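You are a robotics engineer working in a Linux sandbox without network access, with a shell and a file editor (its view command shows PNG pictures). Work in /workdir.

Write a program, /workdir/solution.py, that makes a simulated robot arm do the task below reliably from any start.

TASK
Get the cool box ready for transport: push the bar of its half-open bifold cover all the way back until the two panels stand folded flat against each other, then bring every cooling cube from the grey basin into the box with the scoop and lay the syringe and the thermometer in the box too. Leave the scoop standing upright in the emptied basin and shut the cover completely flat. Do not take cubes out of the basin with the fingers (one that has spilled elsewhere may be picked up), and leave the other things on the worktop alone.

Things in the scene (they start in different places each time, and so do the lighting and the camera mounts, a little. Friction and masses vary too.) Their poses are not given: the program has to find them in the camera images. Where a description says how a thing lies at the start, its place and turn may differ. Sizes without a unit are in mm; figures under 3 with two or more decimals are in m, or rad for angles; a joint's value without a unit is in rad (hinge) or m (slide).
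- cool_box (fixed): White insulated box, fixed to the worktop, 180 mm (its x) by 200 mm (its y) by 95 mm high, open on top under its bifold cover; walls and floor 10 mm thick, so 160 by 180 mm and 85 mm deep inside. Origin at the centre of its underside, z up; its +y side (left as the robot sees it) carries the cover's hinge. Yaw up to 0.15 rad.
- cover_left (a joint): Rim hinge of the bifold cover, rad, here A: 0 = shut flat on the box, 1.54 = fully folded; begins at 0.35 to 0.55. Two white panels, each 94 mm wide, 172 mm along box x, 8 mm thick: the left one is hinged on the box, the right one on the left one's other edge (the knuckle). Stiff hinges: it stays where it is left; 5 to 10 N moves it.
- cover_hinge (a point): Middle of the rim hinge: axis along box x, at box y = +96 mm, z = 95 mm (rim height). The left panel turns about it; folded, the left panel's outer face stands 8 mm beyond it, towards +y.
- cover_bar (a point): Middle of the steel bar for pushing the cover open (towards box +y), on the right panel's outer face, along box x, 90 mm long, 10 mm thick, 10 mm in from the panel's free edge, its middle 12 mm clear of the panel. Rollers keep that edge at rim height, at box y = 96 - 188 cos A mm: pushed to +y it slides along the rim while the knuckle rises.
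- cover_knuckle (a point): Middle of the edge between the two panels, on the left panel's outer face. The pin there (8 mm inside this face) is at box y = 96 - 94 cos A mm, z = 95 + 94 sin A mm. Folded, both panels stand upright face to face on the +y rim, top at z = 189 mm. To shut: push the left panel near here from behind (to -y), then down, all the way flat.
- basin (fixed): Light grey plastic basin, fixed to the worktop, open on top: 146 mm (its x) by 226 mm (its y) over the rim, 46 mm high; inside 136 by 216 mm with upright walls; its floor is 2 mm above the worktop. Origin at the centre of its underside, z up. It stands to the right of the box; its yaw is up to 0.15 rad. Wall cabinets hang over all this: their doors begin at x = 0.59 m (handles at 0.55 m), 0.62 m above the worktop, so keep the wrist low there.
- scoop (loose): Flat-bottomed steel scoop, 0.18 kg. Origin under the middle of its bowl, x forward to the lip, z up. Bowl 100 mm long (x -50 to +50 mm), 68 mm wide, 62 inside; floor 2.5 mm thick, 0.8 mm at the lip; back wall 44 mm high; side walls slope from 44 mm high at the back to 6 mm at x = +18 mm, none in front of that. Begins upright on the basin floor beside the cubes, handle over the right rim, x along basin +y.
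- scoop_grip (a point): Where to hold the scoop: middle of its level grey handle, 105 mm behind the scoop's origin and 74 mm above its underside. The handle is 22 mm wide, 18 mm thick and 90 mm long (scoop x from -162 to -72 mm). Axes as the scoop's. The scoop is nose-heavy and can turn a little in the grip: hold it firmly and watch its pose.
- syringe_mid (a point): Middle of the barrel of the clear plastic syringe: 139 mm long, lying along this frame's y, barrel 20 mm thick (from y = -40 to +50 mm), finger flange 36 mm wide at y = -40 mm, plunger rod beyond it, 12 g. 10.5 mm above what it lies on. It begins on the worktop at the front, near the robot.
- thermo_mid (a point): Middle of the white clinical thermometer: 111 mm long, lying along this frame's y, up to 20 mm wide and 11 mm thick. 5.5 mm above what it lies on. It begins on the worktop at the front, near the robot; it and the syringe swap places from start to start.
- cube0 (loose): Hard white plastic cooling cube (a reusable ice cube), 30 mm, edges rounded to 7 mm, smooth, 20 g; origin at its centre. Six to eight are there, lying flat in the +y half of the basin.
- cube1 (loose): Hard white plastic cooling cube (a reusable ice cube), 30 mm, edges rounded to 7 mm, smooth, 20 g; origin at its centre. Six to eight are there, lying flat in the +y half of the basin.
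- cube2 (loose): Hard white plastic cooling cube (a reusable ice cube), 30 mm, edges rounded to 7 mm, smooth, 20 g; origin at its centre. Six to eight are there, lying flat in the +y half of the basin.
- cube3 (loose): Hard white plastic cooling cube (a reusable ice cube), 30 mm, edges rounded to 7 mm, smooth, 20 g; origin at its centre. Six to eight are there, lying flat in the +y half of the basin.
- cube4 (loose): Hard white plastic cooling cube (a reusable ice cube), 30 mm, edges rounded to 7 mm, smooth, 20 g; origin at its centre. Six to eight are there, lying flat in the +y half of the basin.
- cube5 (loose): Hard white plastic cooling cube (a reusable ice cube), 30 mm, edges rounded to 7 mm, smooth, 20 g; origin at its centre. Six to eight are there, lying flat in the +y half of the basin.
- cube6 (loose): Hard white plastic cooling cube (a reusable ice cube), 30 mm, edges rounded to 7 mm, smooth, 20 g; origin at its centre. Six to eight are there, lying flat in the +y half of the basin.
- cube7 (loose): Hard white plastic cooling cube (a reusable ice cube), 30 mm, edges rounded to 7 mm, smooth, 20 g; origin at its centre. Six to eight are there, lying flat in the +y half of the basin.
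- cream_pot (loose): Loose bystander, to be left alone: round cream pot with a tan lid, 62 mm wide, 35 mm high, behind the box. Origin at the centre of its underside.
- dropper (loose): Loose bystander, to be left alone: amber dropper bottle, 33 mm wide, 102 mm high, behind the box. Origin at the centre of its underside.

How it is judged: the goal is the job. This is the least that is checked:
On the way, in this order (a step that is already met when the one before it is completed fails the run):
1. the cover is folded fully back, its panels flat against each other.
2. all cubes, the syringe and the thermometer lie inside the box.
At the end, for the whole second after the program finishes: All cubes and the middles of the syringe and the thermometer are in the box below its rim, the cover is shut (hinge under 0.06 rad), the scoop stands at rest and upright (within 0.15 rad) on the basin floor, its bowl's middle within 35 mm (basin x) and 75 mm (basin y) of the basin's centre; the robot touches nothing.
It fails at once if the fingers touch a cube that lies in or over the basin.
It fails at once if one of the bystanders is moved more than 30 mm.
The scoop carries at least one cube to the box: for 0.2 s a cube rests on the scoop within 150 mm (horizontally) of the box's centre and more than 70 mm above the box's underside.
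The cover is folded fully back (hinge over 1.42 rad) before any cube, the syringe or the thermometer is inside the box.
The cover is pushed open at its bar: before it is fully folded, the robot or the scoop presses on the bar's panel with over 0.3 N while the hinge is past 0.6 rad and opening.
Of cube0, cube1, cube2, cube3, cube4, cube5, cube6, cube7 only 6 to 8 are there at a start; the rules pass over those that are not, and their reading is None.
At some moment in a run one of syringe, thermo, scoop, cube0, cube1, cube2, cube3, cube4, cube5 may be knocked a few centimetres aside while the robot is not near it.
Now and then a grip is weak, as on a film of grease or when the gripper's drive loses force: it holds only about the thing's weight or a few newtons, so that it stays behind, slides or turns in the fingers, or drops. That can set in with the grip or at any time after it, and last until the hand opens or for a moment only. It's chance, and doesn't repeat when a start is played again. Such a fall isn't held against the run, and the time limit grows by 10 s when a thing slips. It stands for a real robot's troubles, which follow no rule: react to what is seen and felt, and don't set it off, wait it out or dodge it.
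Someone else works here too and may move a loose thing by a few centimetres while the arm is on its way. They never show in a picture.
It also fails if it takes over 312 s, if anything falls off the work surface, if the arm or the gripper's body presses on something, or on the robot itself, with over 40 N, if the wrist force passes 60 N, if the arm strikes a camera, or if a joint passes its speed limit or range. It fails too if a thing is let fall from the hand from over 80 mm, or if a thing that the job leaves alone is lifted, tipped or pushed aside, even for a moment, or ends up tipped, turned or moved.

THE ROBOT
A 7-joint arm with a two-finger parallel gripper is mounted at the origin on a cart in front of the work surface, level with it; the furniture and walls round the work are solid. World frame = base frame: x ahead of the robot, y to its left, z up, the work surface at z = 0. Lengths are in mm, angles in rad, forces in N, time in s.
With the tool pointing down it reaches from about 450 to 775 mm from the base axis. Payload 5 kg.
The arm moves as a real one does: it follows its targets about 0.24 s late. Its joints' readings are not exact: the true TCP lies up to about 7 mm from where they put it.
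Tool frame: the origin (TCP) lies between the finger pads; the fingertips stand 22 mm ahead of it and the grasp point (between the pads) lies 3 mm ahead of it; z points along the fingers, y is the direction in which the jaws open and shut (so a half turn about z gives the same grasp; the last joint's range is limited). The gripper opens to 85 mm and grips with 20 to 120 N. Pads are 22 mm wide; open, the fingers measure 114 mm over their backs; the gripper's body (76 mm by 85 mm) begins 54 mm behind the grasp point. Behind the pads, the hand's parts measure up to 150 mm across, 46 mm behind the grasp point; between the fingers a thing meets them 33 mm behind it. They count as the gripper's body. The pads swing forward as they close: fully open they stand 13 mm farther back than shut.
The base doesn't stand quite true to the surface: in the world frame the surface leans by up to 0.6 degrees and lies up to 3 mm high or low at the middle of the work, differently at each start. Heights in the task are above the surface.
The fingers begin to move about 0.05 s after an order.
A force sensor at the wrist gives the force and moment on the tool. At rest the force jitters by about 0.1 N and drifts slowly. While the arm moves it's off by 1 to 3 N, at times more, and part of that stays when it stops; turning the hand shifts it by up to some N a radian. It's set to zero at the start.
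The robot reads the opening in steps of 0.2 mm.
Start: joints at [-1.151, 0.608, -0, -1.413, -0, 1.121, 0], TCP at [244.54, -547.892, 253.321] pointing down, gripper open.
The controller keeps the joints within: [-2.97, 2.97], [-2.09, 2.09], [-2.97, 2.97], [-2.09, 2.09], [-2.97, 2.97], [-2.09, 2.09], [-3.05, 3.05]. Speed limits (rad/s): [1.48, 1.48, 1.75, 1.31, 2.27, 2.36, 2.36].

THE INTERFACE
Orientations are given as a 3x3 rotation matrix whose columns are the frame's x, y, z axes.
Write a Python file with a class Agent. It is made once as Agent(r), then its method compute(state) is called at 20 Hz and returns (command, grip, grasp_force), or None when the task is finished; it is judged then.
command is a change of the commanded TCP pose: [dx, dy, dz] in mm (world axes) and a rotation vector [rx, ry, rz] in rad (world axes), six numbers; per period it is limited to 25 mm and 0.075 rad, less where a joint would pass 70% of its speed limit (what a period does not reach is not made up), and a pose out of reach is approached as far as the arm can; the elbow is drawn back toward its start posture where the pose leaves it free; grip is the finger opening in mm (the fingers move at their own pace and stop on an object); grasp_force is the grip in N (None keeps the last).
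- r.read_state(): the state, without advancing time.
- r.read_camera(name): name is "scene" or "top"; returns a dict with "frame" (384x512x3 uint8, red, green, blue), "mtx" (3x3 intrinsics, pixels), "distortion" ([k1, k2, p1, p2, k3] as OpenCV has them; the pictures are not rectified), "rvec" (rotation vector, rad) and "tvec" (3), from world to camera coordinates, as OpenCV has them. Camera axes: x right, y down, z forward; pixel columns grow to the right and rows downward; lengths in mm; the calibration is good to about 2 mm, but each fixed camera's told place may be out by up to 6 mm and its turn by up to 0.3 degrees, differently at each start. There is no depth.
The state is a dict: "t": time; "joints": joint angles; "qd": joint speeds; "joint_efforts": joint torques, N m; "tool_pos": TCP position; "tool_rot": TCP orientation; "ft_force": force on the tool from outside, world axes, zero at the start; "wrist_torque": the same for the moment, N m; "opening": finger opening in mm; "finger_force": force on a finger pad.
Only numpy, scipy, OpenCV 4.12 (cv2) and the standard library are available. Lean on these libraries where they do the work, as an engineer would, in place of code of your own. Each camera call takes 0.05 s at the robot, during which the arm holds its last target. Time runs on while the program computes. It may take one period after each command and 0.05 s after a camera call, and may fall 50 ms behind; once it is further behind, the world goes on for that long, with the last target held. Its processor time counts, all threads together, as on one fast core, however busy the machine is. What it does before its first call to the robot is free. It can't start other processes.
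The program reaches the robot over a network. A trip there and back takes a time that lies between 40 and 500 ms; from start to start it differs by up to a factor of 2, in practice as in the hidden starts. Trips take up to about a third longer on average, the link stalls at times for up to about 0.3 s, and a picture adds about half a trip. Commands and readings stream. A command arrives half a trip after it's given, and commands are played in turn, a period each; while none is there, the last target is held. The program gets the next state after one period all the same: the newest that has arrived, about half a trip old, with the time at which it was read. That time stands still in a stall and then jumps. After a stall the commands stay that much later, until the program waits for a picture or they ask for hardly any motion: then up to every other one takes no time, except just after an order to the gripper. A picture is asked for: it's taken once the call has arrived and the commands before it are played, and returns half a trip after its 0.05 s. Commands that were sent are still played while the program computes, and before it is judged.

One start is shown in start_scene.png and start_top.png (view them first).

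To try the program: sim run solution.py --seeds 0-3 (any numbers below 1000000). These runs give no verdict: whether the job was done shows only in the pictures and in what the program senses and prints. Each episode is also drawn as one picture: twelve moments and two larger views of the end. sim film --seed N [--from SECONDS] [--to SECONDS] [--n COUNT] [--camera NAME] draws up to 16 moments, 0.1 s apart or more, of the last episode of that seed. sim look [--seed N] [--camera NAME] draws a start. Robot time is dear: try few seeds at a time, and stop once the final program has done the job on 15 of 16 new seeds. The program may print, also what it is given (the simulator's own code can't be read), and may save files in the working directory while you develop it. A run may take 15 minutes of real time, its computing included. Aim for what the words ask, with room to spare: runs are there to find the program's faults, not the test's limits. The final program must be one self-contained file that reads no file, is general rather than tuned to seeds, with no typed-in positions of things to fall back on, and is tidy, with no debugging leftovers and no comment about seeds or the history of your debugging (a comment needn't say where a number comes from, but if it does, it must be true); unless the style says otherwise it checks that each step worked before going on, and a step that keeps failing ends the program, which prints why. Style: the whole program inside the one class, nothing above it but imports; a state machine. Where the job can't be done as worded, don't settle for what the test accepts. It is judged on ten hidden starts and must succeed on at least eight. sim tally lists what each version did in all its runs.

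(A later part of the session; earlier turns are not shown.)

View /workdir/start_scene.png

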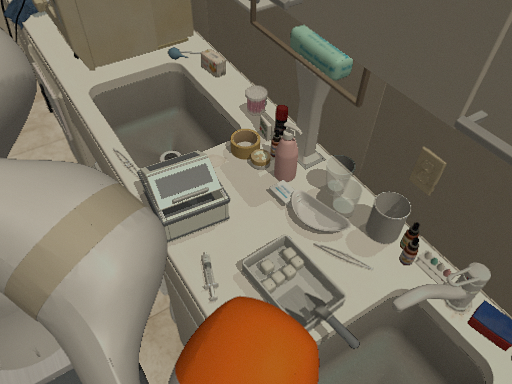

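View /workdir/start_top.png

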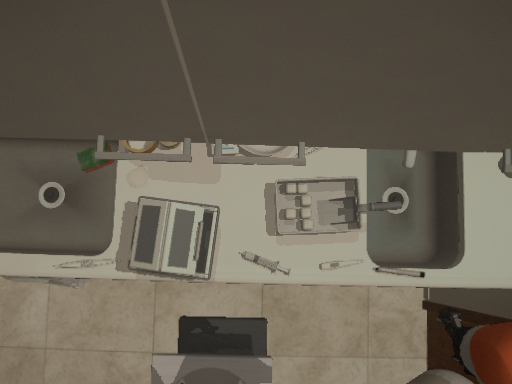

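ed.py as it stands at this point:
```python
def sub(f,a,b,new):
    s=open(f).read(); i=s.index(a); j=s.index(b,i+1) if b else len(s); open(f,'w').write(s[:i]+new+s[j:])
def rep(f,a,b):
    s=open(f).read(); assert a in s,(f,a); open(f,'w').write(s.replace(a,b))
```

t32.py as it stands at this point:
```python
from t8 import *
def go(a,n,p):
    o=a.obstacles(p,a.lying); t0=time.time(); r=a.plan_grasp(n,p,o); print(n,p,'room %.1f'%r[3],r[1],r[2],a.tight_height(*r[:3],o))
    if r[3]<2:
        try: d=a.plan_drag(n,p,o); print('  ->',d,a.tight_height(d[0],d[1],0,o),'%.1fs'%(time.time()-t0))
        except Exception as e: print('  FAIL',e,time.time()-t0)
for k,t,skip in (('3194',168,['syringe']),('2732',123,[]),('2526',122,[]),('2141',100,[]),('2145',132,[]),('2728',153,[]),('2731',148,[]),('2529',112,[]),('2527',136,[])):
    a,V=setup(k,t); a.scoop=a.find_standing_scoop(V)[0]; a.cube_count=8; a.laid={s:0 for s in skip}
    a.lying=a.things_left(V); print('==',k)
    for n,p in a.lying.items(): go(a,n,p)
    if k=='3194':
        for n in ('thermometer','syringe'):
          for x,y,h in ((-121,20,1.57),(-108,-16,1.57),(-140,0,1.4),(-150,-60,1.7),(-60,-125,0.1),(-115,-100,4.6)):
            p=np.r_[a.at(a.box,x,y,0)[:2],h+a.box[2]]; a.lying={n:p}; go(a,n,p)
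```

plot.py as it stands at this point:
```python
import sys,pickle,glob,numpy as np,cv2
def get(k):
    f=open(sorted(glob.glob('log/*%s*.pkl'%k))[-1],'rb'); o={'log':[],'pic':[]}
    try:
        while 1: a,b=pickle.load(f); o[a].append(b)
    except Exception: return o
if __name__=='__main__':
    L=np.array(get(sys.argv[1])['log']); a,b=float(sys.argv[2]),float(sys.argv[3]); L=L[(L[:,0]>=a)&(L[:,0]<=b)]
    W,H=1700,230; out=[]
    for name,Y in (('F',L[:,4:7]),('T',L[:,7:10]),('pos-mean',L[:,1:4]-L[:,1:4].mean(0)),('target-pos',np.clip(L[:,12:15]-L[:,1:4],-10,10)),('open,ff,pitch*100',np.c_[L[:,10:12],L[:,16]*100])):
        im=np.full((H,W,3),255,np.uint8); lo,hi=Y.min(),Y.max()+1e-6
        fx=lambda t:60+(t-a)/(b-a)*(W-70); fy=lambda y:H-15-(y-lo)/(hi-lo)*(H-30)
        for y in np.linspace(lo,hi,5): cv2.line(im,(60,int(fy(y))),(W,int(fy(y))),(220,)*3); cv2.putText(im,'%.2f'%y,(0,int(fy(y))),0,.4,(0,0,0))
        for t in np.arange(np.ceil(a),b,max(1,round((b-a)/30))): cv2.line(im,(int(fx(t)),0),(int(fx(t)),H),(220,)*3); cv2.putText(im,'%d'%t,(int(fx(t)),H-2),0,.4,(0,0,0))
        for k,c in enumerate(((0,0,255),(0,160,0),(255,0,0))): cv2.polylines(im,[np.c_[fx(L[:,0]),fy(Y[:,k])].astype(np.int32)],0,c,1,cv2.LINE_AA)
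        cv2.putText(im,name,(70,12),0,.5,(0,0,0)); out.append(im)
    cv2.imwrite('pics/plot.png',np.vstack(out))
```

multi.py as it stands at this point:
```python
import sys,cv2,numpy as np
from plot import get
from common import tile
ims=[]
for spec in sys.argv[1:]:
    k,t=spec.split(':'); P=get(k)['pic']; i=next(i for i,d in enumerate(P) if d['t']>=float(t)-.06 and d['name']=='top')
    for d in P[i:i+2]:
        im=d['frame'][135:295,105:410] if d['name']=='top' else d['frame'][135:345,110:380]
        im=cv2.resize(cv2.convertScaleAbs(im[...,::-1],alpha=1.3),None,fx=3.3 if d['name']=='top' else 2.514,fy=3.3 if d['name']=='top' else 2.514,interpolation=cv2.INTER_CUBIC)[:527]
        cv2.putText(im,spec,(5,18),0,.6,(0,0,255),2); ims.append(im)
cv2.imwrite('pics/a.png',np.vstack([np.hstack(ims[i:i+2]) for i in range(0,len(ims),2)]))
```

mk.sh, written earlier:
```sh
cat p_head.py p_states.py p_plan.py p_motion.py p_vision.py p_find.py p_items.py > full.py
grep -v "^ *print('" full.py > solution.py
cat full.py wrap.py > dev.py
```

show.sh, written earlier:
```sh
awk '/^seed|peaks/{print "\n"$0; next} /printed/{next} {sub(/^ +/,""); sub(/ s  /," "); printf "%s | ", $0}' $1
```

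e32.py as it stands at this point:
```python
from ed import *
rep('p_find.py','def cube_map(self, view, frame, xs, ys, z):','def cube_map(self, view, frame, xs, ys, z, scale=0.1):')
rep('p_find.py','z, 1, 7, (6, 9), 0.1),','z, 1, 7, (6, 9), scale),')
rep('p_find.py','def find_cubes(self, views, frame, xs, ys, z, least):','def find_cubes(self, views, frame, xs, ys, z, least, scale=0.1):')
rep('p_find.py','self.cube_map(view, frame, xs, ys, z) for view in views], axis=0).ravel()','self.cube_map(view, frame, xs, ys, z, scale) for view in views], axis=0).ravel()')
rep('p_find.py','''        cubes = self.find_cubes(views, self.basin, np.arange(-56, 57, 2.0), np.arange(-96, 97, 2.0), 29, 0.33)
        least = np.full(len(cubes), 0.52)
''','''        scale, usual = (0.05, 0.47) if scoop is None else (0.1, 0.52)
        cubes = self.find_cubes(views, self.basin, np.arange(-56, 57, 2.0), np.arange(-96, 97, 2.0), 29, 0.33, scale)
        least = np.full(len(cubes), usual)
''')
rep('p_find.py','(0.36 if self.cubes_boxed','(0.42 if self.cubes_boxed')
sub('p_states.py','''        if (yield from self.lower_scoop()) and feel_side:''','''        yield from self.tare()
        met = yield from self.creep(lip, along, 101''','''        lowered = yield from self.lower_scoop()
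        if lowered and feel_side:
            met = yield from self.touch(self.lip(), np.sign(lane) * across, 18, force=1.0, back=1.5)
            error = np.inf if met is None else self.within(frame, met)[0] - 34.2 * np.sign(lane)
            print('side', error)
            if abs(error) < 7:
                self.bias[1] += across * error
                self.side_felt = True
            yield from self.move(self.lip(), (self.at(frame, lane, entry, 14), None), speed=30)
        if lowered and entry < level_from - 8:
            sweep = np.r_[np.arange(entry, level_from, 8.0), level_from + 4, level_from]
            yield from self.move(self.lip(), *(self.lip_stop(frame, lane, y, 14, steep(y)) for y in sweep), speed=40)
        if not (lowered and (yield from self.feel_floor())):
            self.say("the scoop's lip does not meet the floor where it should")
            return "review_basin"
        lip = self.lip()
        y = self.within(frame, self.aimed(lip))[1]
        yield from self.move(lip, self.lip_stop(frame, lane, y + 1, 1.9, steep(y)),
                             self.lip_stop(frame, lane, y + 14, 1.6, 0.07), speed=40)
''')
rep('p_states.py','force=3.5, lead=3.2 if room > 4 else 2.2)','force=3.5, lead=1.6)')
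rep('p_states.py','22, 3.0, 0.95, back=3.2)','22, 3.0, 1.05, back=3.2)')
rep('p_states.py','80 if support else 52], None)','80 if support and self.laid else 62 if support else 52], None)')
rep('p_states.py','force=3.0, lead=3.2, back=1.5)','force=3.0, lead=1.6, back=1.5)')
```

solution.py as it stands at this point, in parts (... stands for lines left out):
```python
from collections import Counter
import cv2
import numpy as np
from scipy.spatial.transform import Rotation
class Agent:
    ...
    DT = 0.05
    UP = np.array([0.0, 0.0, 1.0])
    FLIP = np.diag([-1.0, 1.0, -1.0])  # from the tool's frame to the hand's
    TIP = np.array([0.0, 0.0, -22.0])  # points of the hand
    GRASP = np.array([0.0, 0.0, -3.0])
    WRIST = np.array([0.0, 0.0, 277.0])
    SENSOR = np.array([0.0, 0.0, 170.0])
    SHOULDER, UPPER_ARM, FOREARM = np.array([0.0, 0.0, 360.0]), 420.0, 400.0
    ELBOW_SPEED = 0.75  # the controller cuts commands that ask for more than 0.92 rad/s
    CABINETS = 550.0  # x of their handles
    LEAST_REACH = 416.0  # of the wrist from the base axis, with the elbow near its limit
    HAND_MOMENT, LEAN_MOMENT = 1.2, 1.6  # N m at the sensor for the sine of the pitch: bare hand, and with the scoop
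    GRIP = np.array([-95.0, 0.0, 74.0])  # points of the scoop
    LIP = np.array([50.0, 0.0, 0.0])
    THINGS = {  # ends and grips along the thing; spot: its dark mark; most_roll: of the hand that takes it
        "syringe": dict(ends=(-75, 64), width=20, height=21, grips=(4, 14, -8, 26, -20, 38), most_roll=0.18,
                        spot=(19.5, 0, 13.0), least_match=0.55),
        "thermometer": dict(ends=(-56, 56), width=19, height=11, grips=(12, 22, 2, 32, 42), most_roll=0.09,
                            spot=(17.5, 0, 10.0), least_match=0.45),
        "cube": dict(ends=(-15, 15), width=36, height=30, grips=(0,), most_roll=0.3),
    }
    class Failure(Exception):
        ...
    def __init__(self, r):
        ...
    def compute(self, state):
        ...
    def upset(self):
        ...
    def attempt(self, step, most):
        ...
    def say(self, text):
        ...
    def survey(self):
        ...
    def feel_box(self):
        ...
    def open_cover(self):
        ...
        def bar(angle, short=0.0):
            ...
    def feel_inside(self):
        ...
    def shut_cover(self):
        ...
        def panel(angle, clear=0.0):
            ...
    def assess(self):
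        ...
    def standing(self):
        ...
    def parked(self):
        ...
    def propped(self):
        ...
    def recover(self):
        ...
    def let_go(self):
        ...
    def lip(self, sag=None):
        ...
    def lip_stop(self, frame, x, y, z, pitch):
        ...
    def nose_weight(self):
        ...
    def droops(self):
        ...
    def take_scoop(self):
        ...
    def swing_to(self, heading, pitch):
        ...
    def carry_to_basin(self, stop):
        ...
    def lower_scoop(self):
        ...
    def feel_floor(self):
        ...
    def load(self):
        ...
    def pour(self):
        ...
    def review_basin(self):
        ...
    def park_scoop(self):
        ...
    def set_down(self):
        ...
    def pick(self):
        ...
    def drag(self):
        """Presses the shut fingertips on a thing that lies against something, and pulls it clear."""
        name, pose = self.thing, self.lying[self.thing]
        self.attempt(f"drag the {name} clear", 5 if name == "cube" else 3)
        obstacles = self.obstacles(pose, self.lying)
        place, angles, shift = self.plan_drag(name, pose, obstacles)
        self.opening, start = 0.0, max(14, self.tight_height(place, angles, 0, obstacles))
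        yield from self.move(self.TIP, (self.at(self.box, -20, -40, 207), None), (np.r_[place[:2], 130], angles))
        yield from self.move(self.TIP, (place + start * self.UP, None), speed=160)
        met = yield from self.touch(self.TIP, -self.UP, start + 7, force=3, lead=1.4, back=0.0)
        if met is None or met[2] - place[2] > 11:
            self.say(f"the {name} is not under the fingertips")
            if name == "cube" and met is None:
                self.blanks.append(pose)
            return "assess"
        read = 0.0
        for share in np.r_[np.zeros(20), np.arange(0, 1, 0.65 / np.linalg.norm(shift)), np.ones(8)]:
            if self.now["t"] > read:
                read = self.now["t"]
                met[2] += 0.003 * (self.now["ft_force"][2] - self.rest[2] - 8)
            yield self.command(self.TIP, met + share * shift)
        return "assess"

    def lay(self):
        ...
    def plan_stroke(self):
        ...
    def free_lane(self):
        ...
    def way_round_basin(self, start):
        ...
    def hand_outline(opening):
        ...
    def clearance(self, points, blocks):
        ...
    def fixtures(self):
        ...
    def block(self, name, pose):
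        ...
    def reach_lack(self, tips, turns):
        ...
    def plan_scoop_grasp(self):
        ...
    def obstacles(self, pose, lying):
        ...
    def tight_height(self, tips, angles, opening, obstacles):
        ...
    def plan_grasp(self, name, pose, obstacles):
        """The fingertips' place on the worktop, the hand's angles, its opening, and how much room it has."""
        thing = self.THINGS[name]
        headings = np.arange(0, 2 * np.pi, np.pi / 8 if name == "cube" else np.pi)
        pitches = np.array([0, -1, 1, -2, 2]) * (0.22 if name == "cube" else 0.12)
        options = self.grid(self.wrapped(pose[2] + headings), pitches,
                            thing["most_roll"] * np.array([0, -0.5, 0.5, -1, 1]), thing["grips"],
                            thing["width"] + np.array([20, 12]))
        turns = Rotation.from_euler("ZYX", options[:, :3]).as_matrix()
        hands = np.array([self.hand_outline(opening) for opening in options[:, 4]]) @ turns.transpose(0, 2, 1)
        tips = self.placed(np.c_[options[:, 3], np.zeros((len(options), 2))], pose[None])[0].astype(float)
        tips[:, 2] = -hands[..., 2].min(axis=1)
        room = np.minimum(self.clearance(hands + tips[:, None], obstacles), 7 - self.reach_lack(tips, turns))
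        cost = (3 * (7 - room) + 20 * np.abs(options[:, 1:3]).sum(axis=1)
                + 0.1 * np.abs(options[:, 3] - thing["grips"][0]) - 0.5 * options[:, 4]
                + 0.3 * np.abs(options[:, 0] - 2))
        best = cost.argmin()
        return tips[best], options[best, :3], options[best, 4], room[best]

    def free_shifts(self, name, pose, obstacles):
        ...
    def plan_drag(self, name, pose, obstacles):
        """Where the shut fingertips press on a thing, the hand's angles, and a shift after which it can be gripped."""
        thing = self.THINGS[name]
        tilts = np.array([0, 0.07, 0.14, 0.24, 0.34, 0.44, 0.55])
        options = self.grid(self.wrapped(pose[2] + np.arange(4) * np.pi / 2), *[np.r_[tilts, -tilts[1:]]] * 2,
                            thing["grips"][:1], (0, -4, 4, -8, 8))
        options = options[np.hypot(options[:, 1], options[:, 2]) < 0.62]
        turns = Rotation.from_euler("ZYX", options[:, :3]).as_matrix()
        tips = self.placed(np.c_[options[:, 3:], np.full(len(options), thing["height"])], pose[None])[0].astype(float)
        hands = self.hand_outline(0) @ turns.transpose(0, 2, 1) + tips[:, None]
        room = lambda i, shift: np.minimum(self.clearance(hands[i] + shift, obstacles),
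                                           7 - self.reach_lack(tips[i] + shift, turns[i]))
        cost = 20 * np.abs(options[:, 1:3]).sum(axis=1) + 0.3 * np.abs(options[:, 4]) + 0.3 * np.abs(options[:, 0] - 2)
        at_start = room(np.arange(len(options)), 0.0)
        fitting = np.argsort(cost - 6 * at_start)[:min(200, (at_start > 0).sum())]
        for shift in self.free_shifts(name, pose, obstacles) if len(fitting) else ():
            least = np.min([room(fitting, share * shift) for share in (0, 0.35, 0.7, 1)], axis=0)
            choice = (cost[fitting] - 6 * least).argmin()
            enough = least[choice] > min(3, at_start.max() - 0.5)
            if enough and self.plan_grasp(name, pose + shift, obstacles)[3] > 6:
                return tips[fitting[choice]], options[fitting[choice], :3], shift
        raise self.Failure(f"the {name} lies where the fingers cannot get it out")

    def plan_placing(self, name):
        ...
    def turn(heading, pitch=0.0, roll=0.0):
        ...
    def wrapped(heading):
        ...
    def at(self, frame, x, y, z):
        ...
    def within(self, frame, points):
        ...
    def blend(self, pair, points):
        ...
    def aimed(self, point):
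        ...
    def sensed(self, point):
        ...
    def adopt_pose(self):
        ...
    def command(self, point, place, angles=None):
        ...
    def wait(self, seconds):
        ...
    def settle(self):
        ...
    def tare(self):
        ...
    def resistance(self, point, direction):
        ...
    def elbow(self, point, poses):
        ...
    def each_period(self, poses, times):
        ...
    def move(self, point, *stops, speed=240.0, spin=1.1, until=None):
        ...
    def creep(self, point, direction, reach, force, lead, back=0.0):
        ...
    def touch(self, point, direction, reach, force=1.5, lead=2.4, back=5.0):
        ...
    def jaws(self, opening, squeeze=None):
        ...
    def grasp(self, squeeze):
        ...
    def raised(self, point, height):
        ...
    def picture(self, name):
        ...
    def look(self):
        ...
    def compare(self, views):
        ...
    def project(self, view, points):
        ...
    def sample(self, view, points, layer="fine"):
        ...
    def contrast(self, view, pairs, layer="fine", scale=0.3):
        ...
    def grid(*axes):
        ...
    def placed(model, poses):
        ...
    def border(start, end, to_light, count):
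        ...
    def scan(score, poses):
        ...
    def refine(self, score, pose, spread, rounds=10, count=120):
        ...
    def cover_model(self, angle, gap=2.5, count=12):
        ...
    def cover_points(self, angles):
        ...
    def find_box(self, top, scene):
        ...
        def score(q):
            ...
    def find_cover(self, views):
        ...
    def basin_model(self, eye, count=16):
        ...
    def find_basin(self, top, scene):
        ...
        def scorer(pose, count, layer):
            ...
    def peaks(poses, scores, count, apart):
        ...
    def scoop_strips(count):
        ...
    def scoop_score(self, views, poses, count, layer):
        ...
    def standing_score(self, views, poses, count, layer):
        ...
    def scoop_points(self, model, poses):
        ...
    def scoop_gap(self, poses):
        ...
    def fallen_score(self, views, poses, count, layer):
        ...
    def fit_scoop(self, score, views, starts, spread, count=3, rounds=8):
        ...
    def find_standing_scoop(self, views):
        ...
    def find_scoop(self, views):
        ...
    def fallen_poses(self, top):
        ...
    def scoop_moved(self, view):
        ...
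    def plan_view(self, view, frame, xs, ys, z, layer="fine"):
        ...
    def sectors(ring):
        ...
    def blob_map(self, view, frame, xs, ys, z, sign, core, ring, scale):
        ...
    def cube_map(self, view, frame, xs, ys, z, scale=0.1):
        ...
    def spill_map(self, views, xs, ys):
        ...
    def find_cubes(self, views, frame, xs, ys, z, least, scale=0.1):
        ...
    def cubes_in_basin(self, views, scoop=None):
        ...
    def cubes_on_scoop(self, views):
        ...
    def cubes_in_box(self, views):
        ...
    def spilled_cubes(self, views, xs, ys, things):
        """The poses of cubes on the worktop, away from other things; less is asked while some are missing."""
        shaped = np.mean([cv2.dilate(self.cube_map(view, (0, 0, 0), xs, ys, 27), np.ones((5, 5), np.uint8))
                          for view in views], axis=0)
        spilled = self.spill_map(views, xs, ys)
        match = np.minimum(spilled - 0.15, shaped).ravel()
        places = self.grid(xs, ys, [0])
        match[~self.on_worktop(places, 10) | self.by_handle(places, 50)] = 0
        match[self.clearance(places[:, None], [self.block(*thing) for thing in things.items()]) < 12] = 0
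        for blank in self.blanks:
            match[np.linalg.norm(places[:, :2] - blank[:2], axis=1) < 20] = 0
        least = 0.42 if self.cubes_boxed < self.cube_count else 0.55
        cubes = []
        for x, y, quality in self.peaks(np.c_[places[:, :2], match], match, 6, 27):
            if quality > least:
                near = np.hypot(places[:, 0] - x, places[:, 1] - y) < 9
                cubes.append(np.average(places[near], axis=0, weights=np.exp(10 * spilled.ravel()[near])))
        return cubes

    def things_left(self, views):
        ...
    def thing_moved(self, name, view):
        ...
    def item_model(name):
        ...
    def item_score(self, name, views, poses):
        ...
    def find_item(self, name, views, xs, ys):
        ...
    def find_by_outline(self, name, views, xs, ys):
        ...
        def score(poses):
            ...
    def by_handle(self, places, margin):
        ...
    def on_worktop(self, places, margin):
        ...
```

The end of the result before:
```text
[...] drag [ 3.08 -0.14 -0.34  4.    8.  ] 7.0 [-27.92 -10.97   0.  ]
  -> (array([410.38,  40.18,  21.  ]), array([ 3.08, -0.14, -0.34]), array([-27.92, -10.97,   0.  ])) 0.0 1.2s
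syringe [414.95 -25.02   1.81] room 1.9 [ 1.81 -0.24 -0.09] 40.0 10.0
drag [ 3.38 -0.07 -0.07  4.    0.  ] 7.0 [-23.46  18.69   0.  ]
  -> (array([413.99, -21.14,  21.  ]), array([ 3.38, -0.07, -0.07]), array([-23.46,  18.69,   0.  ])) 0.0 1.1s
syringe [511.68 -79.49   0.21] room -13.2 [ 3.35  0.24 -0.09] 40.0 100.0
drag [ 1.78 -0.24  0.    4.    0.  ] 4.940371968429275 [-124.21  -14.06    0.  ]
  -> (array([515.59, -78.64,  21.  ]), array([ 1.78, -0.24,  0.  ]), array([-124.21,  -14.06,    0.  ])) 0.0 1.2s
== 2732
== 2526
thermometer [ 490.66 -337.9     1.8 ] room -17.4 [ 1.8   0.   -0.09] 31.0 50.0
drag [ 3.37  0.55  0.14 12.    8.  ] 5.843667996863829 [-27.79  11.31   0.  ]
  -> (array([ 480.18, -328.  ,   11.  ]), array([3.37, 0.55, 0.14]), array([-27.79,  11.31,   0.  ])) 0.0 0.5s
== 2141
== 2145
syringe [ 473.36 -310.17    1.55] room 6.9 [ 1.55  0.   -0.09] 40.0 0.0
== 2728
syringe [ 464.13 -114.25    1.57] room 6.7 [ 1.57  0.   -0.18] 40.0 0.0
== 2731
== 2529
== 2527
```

```bash
cd /workdir && export OMP_NUM_THREADS=1; cat > e39.py <<'E'
from ed import *
S,P='p_states.py','p_plan.py'
rep(P,'''        options = options[np.hypot(options[:, 1], options[:, 2]) < 0.62]
        turns = Rotation.from_euler("ZYX", options[:, :3]).as_matrix()
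''','''        turns = Rotation.from_euler("ZYX", options[:, :3]).as_matrix()
        sideways = np.abs(turns[:, :, 2] @ self.turn(pose[2])[:, 1]) + 0.014 * np.abs(options[:, 4])
        on_top = (sideways < 0.27) & (turns[:, 2, 2] > 0.8)
        options, turns = options[on_top], turns[on_top]
''')
rep(P,'choice = (cost[fitting] - 6 * least).argmin()','choice = (cost[fitting] - 4 * least).argmin()')
rep(S,'''(self.at(self.box, -20, -40, 207), None), (np.r_[place[:2], 130], angles))
        yield from self.move(self.TIP, (place + start * self.UP, None), speed=160)''','''(self.at(self.box, -20, -40, 207), None), (np.r_[place[:2], 207], angles))
        yield from self.move(self.TIP, (place + start * self.UP, None), speed=160)''')
rep(S,'''            yield self.command(self.TIP, met + share * shift)
''','''            yield self.command(self.TIP, met + share * shift)
        yield from self.move(self.TIP, self.raised(self.TIP, 190))
''')
E
python3 e39.py; sh mk.sh; python3 -m pyflakes solution.py;  awk 'length>120' solution.py; python3 t32.py | grep  "^drag\|FAIL\|=="; sim run dev.py --seeds 103,104,105,106 > r9.txt 2>&1; cut -c1-200 r9.txt | grep -v 'cover score\|follow\|balance\|scoop quality\|cover 1.54\|scoop grasp'
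```

```text
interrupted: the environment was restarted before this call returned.
```

Call bash:
```json
{"restart": true}
```

```bash
cd /workdir; ls -l solution.py v1.py e39.py r9.txt; grep -c "on_top" solution.py; grep -n "print(" solution.py; python3 -m pyflakes solution.py; pgrep -af "sim " | head -3; cut -c1-160 r9.txt | grep "^seed\|peaks\|giving\|packed\|drag"; timeout 20 sim tally | tail -30
```

```text
-rw-r--r-- 1 agent agent  1150 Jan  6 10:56 e39.py
-rw-r--r-- 1 agent agent     0 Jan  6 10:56 r9.txt
-rw-r--r-- 1 agent agent 85379 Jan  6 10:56 solution.py
-rw-r--r-- 1 agent agent 83125 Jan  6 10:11 v1.py
2
129:        print(f"{self.now['t']:6.1f} s  {text}")
versions 1-4: 14 runs
version 5, dev.py: 1 runs, on seeds 0; peak wrist force 32 N, highest fall 0 mm, largest shift of a thing to be left alone 0 mm
version 6, dev.py: 1 runs, on seeds 0; peak wrist force 30 N, highest fall 22 mm, largest shift of a thing to be left alone 0 mm
version 7, dev.py: 4 runs, on seeds 1-4; peak wrist force 44 N, highest fall 26 mm, largest shift of a thing to be left alone 0 mm
version 8, test.py: 4 runs, on seeds 1-4; peak wrist force 56 N, highest fall 56 mm, largest shift of a thing to be left alone 0 mm
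version 9, test.py: 4 runs, on seeds 1-4; peak wrist force 60 N, highest fall 63 mm, largest shift of a thing to be left alone 0 mm
version 10, dev.py: 4 runs, on seeds 20-23; peak wrist force 63 N, highest fall 24 mm, largest shift of a thing to be left alone 0 mm
version 11, dev.py: 4 runs, on seeds 20-21,24-25; peak wrist force 59 N, highest fall 28 mm, largest shift of a thing to be left alone 0 mm
version 12, test.py: 4 runs, on seeds 2-4,24; peak wrist force 31 N, highest fall 56 mm, largest shift of a thing to be left alone 0 mm
version 13, solution.py: 4 runs, on seeds 100-103; peak wrist force 31 N, highest fall 37 mm, largest shift of a thing to be left alone 0 mm
version 14, test.py: 1 runs, on seeds 103; peak wrist force 27 N, highest fall 23 mm, largest shift of a thing to be left alone 0 mm
version 15, test.py: 3 runs, on seeds 3-4,103; peak wrist force 34 N, highest fall 59 mm, largest shift of a thing to be left alone 0 mm
version 16, dev.py: 4 runs, on seeds 103-106; peak wrist force 30 N, highest fall 25 mm, largest shift of a thing to be left alone 0 mm
The program as it stands hasn't run.
```

```bash
cd /workdir && cp solution.py v2.py; (setsid nohup timeout 780 sim run solution.py --seeds 107-110 > f2.txt 2>&1 &) ; ls -lt pics | head -7; export OMP_NUM_THREADS=1; timeout 40 python3 - <<'E'
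import glob,os,numpy as np
from plot import get
for f in sorted(glob.glob('log/*.pkl'),key=os.path.getmtime)[-4:]:
    o=get(f[4:-4]); L=np.array(o['log']); P=o['pic']
    print(f,P[2]['box'].round(0),'end %.1f'%L[-1,0],'peak %.0f'%np.linalg.norm(L[:,4:7],axis=1).max(),[(round(p['t']),p['state']) for p in P if p['name']=='scene'])
E
```

```text
total 47416
-rw-r--r-- 1 agent agent  184336 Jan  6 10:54 plot.png
-rw-r--r-- 1 agent agent  999571 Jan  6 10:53 film_48_103.png
-rw-r--r-- 1 agent agent  965380 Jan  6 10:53 film_48_4.png
-rw-r--r-- 1 agent agent  887427 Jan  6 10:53 film_48_3.png
-rw-r--r-- 1 agent agent 1207311 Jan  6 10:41 a.png
-rw-r--r-- 1 agent agent  991348 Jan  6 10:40 film_45_103.png
log/232999_3331.pkl [528. 145.  -0.] end 149.4 peak 28 [(0, 'survey'), (27, 'assess'), (31, 'take_scoop'), (34, 'assess'), (68, 'review_basin'), (94, 'review_basin'), (106, 'assess'), (110, 'pick'), (136, 'assess'), (140, 'pick')]
log/232998_3326.pkl [557.  51.   0.] end 173.9 peak 24 [(0, 'survey'), (30, 'assess'), (34, 'take_scoop'), (69, 'review_basin'), (97, 'review_basin'), (109, 'assess'), (112, 'pick'), (141, 'assess'), (165, 'assess'), (168, 'pick')]
log/232999_3330.pkl [525. 110.  -0.] end 165.2 peak 26 [(0, 'survey'), (34, 'assess'), (38, 'take_scoop'), (72, 'review_basin'), (100, 'review_basin'), (113, 'assess'), (116, 'pick'), (143, 'assess'), (147, 'pick')]
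log/232999_3333.pkl [492. 106.  -0.] end 170.7 peak 31 [(0, 'survey'), (34, 'assess'), (38, 'take_scoop'), (49, 'assess'), (53, 'take_scoop'), (85, 'review_basin'), (114, 'review_basin'), (127, 'assess'), (130, 'pick'), (158, 'assess'), (169, 'assess')]
```

```bash
cd /workdir && export OMP_NUM_THREADS=1; timeout 30 python3 multi.py 3326:164 3333:157 3333:168; python3 - <<'E'
import cv2,numpy as np
cv2.imwrite('pics/ends.png',np.vstack([cv2.imread('pics/film_44_%d.png'%s)[675:] for s in (100,101,102)]))
from plot import get
np.set_printoptions(suppress=True,precision=1,linewidth=200)
L=np.array(get('3333')['log'])
for r in L[L[:,0]>157][::16]: print(r[[0,1,2,3,6,10]],r[15:17])
E
```

View /workdir/pics/a.png

View /workdir/pics/ends.png

```text
[157.  467.4 129.2 227.7   0.6  30.4] [2.1 0. ]
[157.8 407.9 309.  232.2  -0.3  30.4] [2. 0.]
[159.7 399.8 328.5 232.3   0.7  55.9] [2. 0.]
[160.4 452.9 150.9 232.3   1.6  55.9] [2. 0.]
[161.2 563.7  12.5 201.1   0.6  55.9] [2. 0.]
[162.  694.2 -74.1 152.4   0.8  55.9] [2. 0.]
[ 162.8  666.1 -117.5   84.8   -0.2   55.9] [2. 0.]
[ 163.7  665.6 -117.8   63.2    0.6   55.9] [2. 0.]
[ 164.4  665.6 -117.8   60.5    0.5   55.9] [2. 0.]
[ 165.2  665.6 -117.8   57.5    0.1   55.9] [2. 0.]
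[ 166.1  665.7 -117.8   54.7   11.6   55.9] [2. 0.]
[ 166.8  659.3 -110.   139.9    1.4   55.9] [2. 0.]
[167.7 546.6  19.8 202.7   0.8  55.9] [2. 0.]
[168.4 451.7 177.4 232.1   1.3  55.9] [2. 0.]
[169.2 394.7 347.3 232.3   0.5  55.9] [2. 0.]
```

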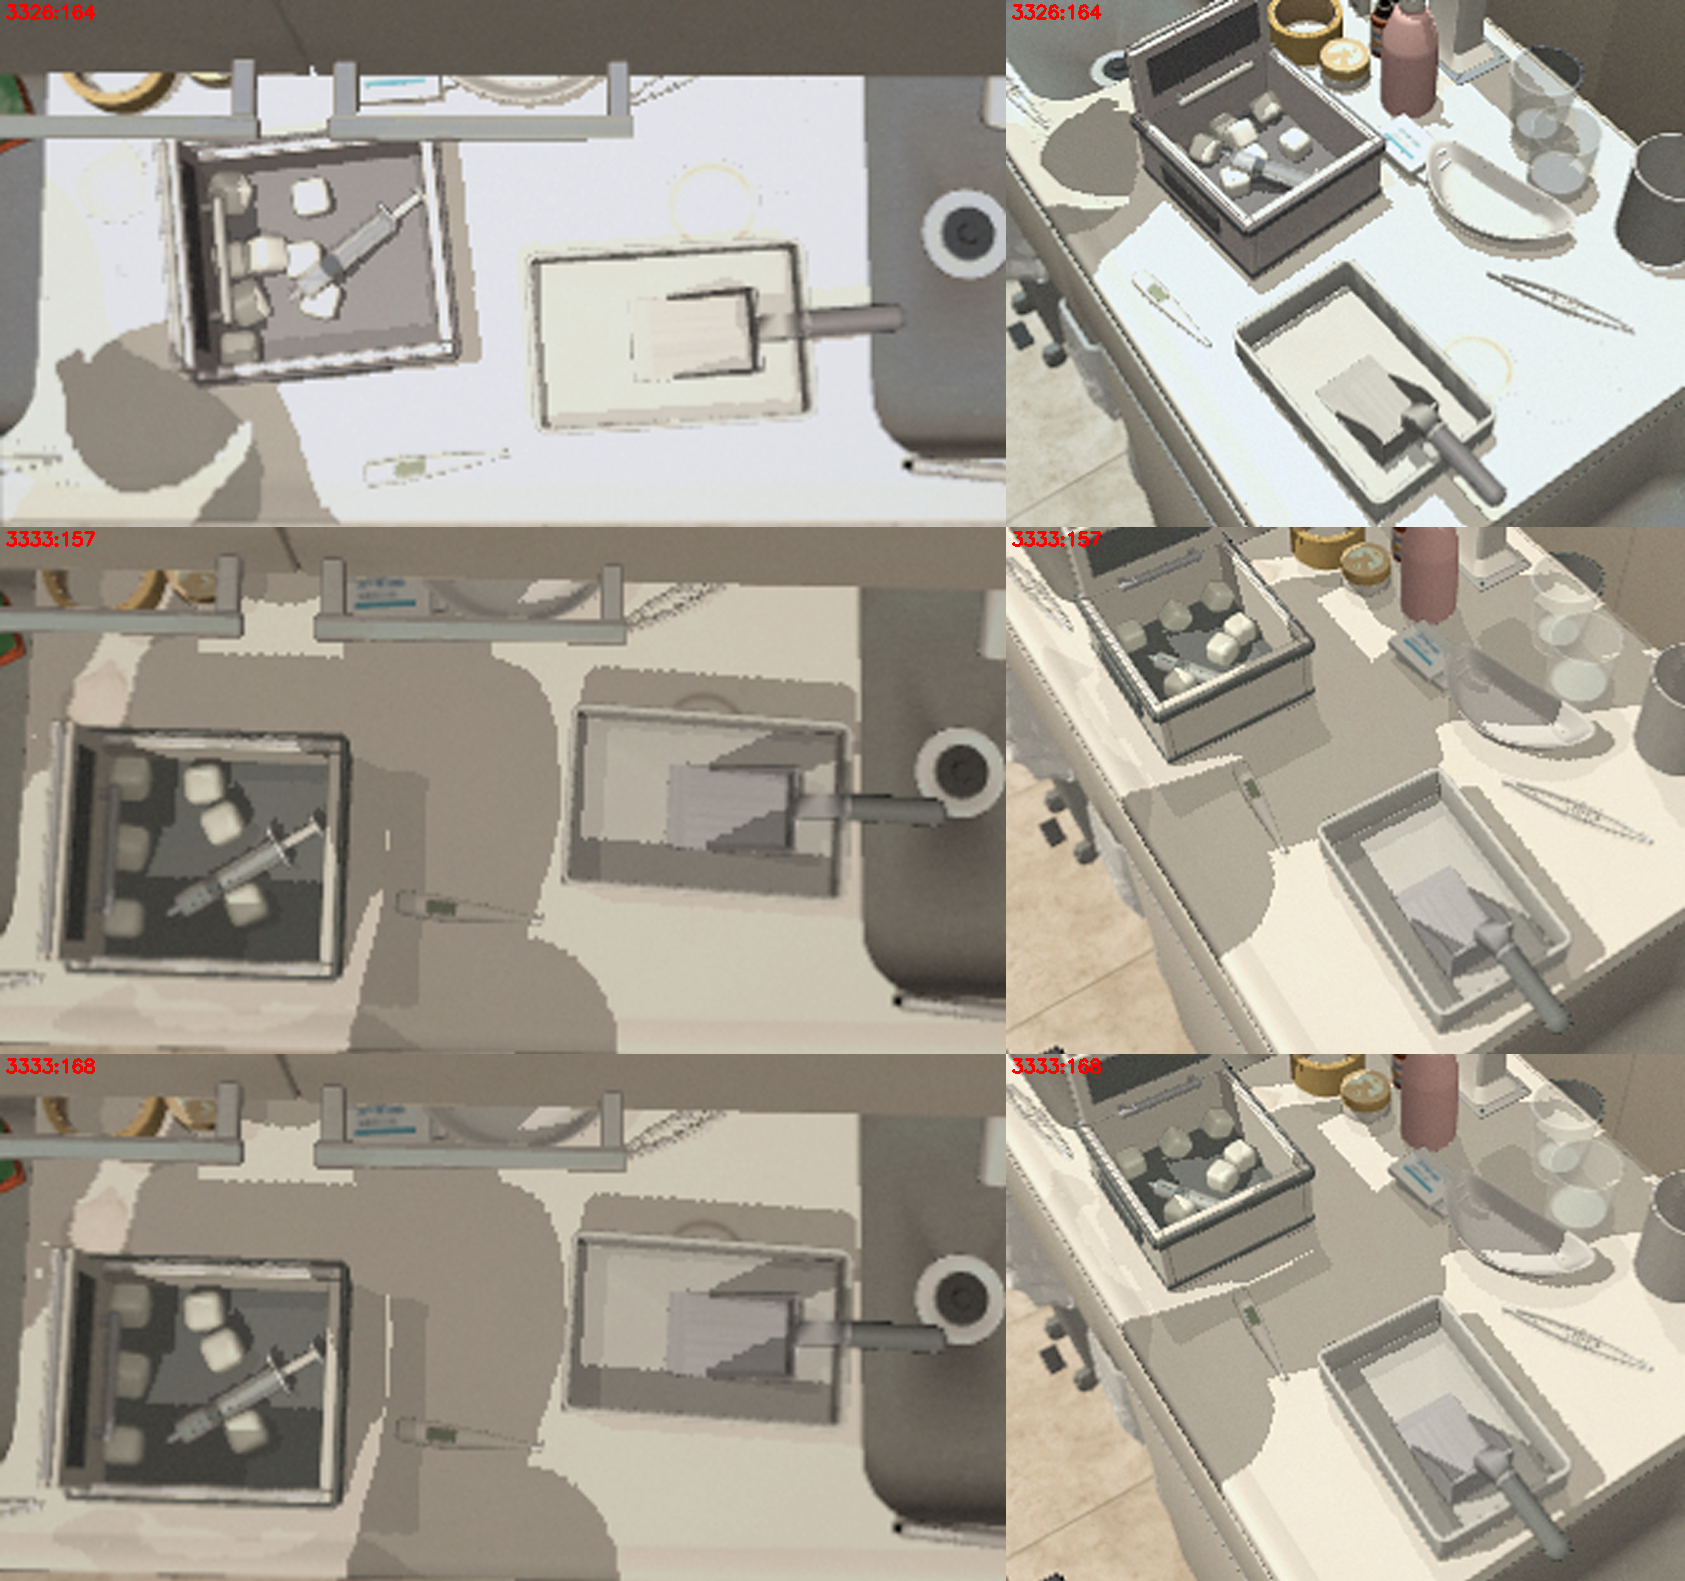

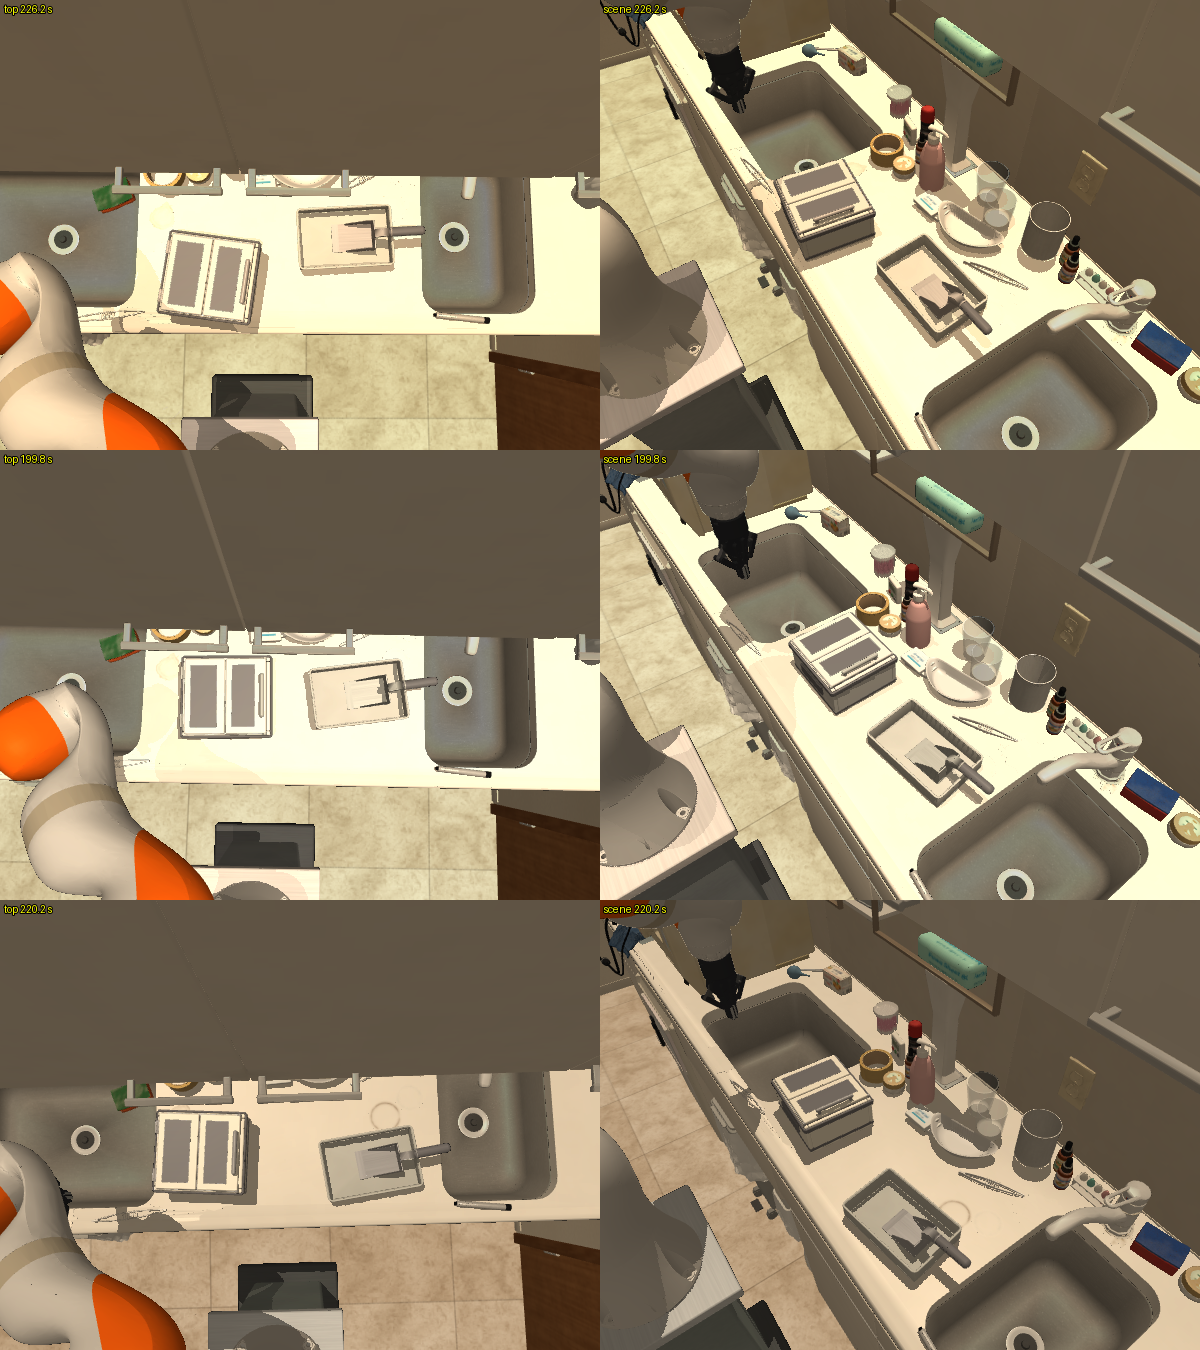

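```bash
cd /workdir; for i in $(seq 1 300); do pgrep -f "sim run solution" >/dev/null || break; [ $(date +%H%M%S) -ge 113300 ] && break; sleep 2; done; sh show.sh f2.txt; cmp solution.py v2.py && echo same
```

```text
bash: line 15: setsid: command not found | same
```

```bash
cd /workdir && python3 - <<'E'
from ed import *
rep('p_find.py','''        for blank in self.blanks:
''','''        if not self.tries["recover from slips and bumps"]:
            match[places[:, 0] > 635] = 0  # shadows move on the things at the back, and only a mishap throws so far
        for blank in self.blanks:
''')
E
sh mk.sh && python3 -m pyflakes solution.py; diff v2.py solution.py; cp solution.py v3.py; timeout 800 sim run solution.py --seeds 107-110 > f2.txt 2>&1; sh show.sh f2.txt
```

```text
1368a1369,1370
>         if not self.tries["recover from slips and bumps"]:
>             match[places[:, 0] > 635] = 0  # shadows move on the things at the back, and only a mishap throws so far

seed 107: ran (222.62 s, 3.42 s of it while the program computed)

  peaks (forces smoothed over 0.04 s; joint_speed as a share of its limit): {'wrist_N': 30.51, 'joint_speed': 0.49}; upsets: ['cube0 knocked at 44.8 s']
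0.0 survey | 0.7 feel_box | 15.2 open_cover | 23.6 feel_inside | 31.4 assess | 33.8 take_scoop | 44.2 load | 63.1 pour | 70.0 review_basin | 70.9 load | 92.7 pour | 99.7 review_basin | 100.7 load | 122.4 pour | 129.1 review_basin | 130.0 park_scoop | 137.6 let_go | 138.3 assess | 142.1 pick | 159.9 lay | 172.7 assess | 174.8 pick | 189.1 lay | 205.7 assess | 207.8 shut_cover | 218.4 assess | 220.5 the box is packed and shut | 
seed 108: ran (227.7 s, 3.53 s of it while the program computed)

  peaks (forces smoothed over 0.04 s; joint_speed as a share of its limit): {'wrist_N': 29.38, 'joint_speed': 0.51}; upsets: ['syringe was moved 27 mm at 2.0 s', 'cube0 knocked at 46.8 s']
0.0 survey | 0.6 feel_box | 12.7 open_cover | 20.8 feel_inside | 28.1 assess | 30.4 take_scoop | 39.4 the scoop is not held firmly | 40.0 let_go | 40.6 assess | 44.3 take_scoop | 53.2 load | 70.4 pour | 76.9 review_basin | 77.7 load | 98.7 pour | 105.6 review_basin | 106.5 load | 126.9 pour | 133.3 review_basin | 134.1 park_scoop | 141.0 let_go | 141.7 assess | 145.2 pick | 162.4 lay | 178.4 assess | 180.5 pick | 195.4 lay | 211.5 assess | 213.7 shut_cover | 223.6 assess | 225.7 the box is packed and shut | 
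seed 109: ran (174.96 s, 3.33 s of it while the program computed)

  peaks (forces smoothed over 0.04 s; joint_speed as a share of its limit): {'wrist_N': 26.98, 'joint_speed': 0.54}
0.0 survey | 0.6 feel_box | 13.5 open_cover | 21.5 feel_inside | 29.2 assess | 31.5 take_scoop | 40.8 load | 59.7 pour | 66.4 review_basin | 67.2 load | 86.3 pour | 93.3 review_basin | 94.1 park_scoop | 101.2 let_go | 101.8 assess | 105.6 pick | 121.2 lay | 132.4 assess | 134.5 pick | 147.6 lay | 158.8 assess | 160.9 shut_cover | 170.9 assess | 173.0 the box is packed and shut | 
seed 110: ran (225.49 s, 3.73 s of it while the program computed)

  peaks (forces smoothed over 0.04 s; joint_speed as a share of its limit): {'wrist_N': 26.34, 'joint_speed': 0.54}; upsets: ['cube2 knocked at 42.4 s']
0.0 survey | 0.5 feel_box | 12.4 open_cover | 20.4 feel_inside | 29.2 assess | 31.5 take_scoop | 40.8 load | 58.6 the scoop has slid back in the grip | 58.6 let_go | 59.3 assess | 62.6 take_scoop | 70.9 pour | 77.9 review_basin | 78.7 load | 97.5 pour | 104.3 review_basin | 105.0 load | 124.8 pour | 131.3 review_basin | 132.1 park_scoop | 138.9 let_go | 139.5 assess | 143.2 pick | 159.9 lay | 176.3 assess | 178.9 pick | 193.5 lay | 209.7 assess | 211.8 shut_cover | 221.4 assess | 223.5 the box is packed and shut | 
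seed 107 drawn, picture: /workdir/pics/film_56_107.png

seed 108 drawn, picture: /workdir/pics/film_56_108.png

seed 109 drawn, picture: /workdir/pics/film_56_109.png

seed 110 drawn, picture: /workdir/pics/film_56_110.png
4 run |
```

```bash
cd /workdir && python3 -c "
import cv2,numpy as np
cv2.imwrite('pics/ends.png',np.vstack([cv2.imread('pics/film_56_%d.png'%s)[675:] for s in (107,108,109,110)]))"; cmp solution.py v3.py && echo same; grep -n "print(\|seed" solution.py; head -8 solution.py; timeout 15 sim tally | tail -3
```

View /workdir/pics/ends.png

```text
same
129:        print(f"{self.now['t']:6.1f} s  {text}")
from collections import Counter

import cv2
import numpy as np
from scipy.spatial.transform import Rotation


class Agent:
version 15, test.py: 3 runs, on seeds 3-4,103; peak wrist force 34 N, highest fall 59 mm, largest shift of a thing to be left alone 0 mm
version 16, dev.py: 4 runs, on seeds 103-106; peak wrist force 30 N, highest fall 25 mm, largest shift of a thing to be left alone 0 mm
version 17, solution.py as it stands: 4 runs, on seeds 107-110; peak wrist force 30 N, highest fall 24 mm, largest shift of a thing to be left alone 0 mm
```

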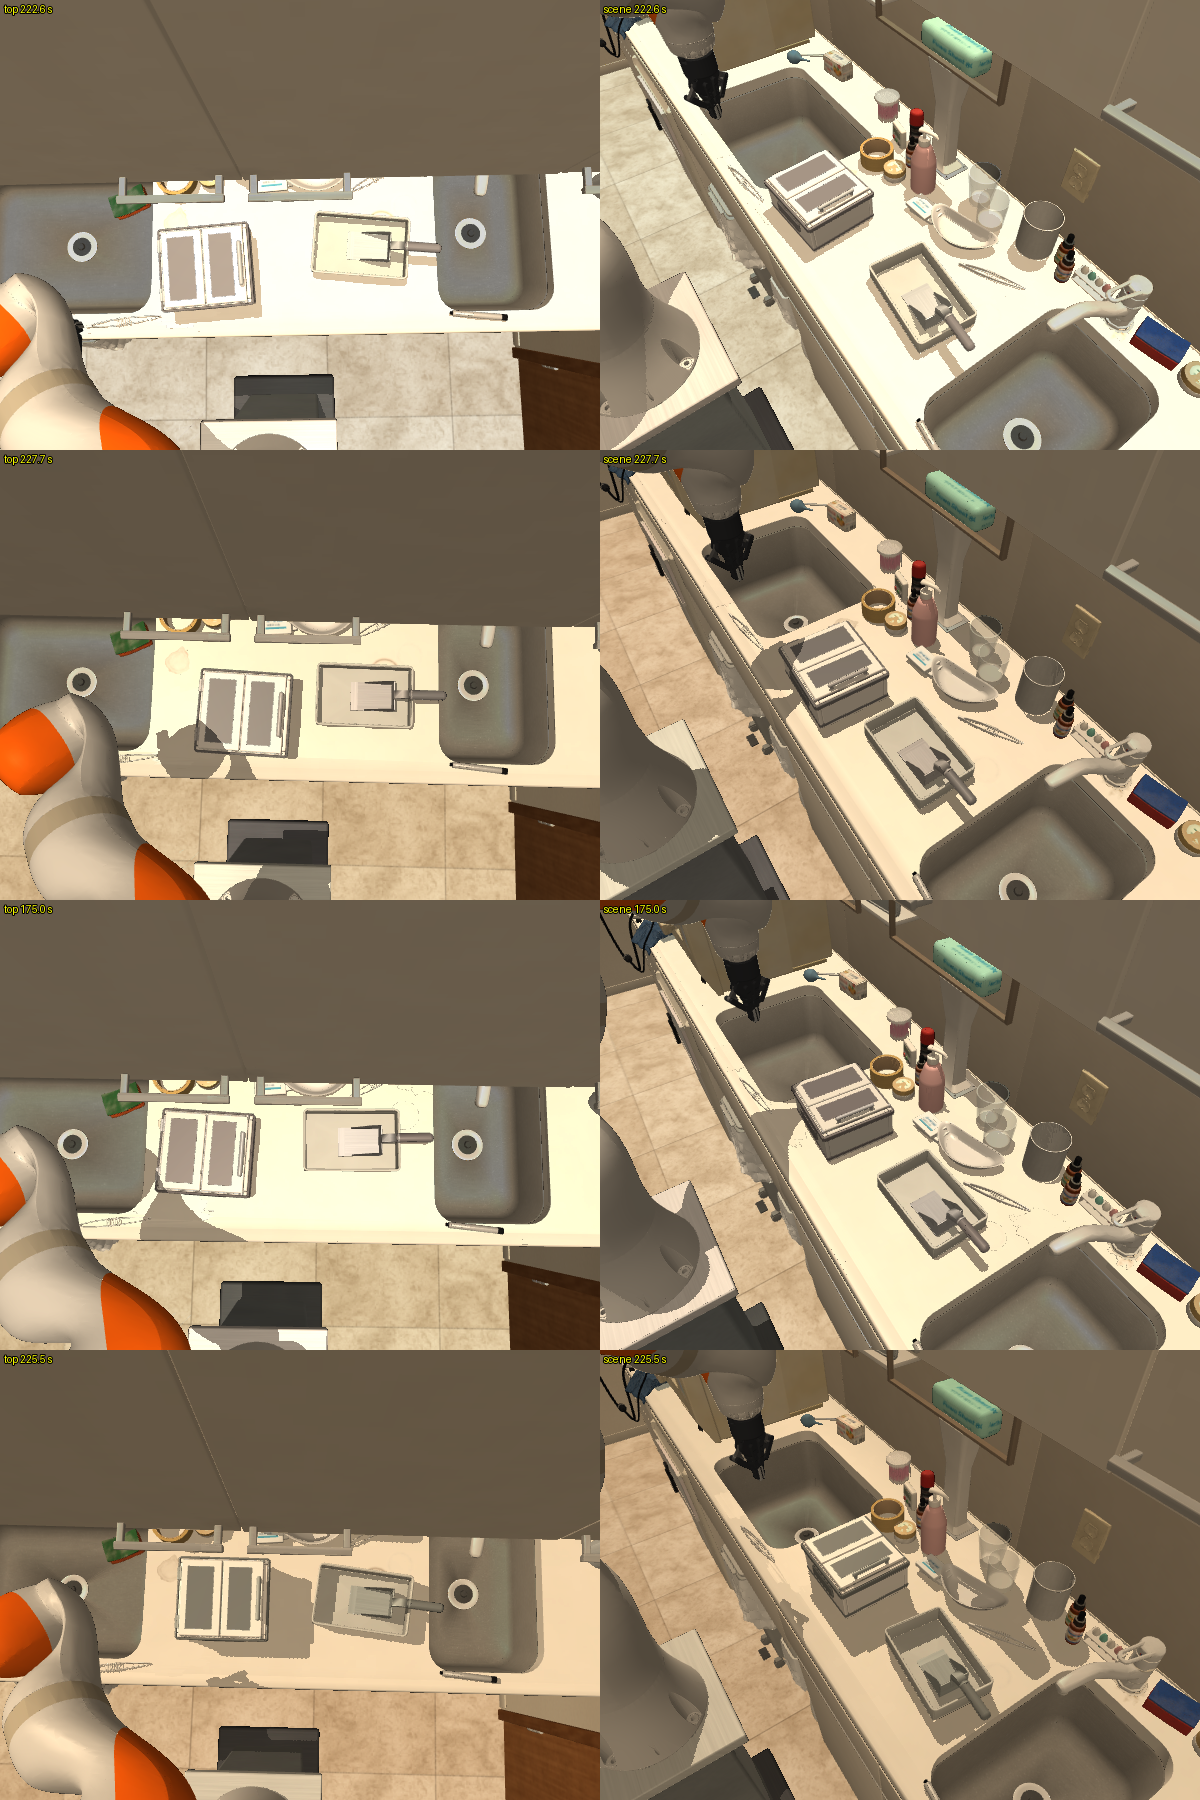

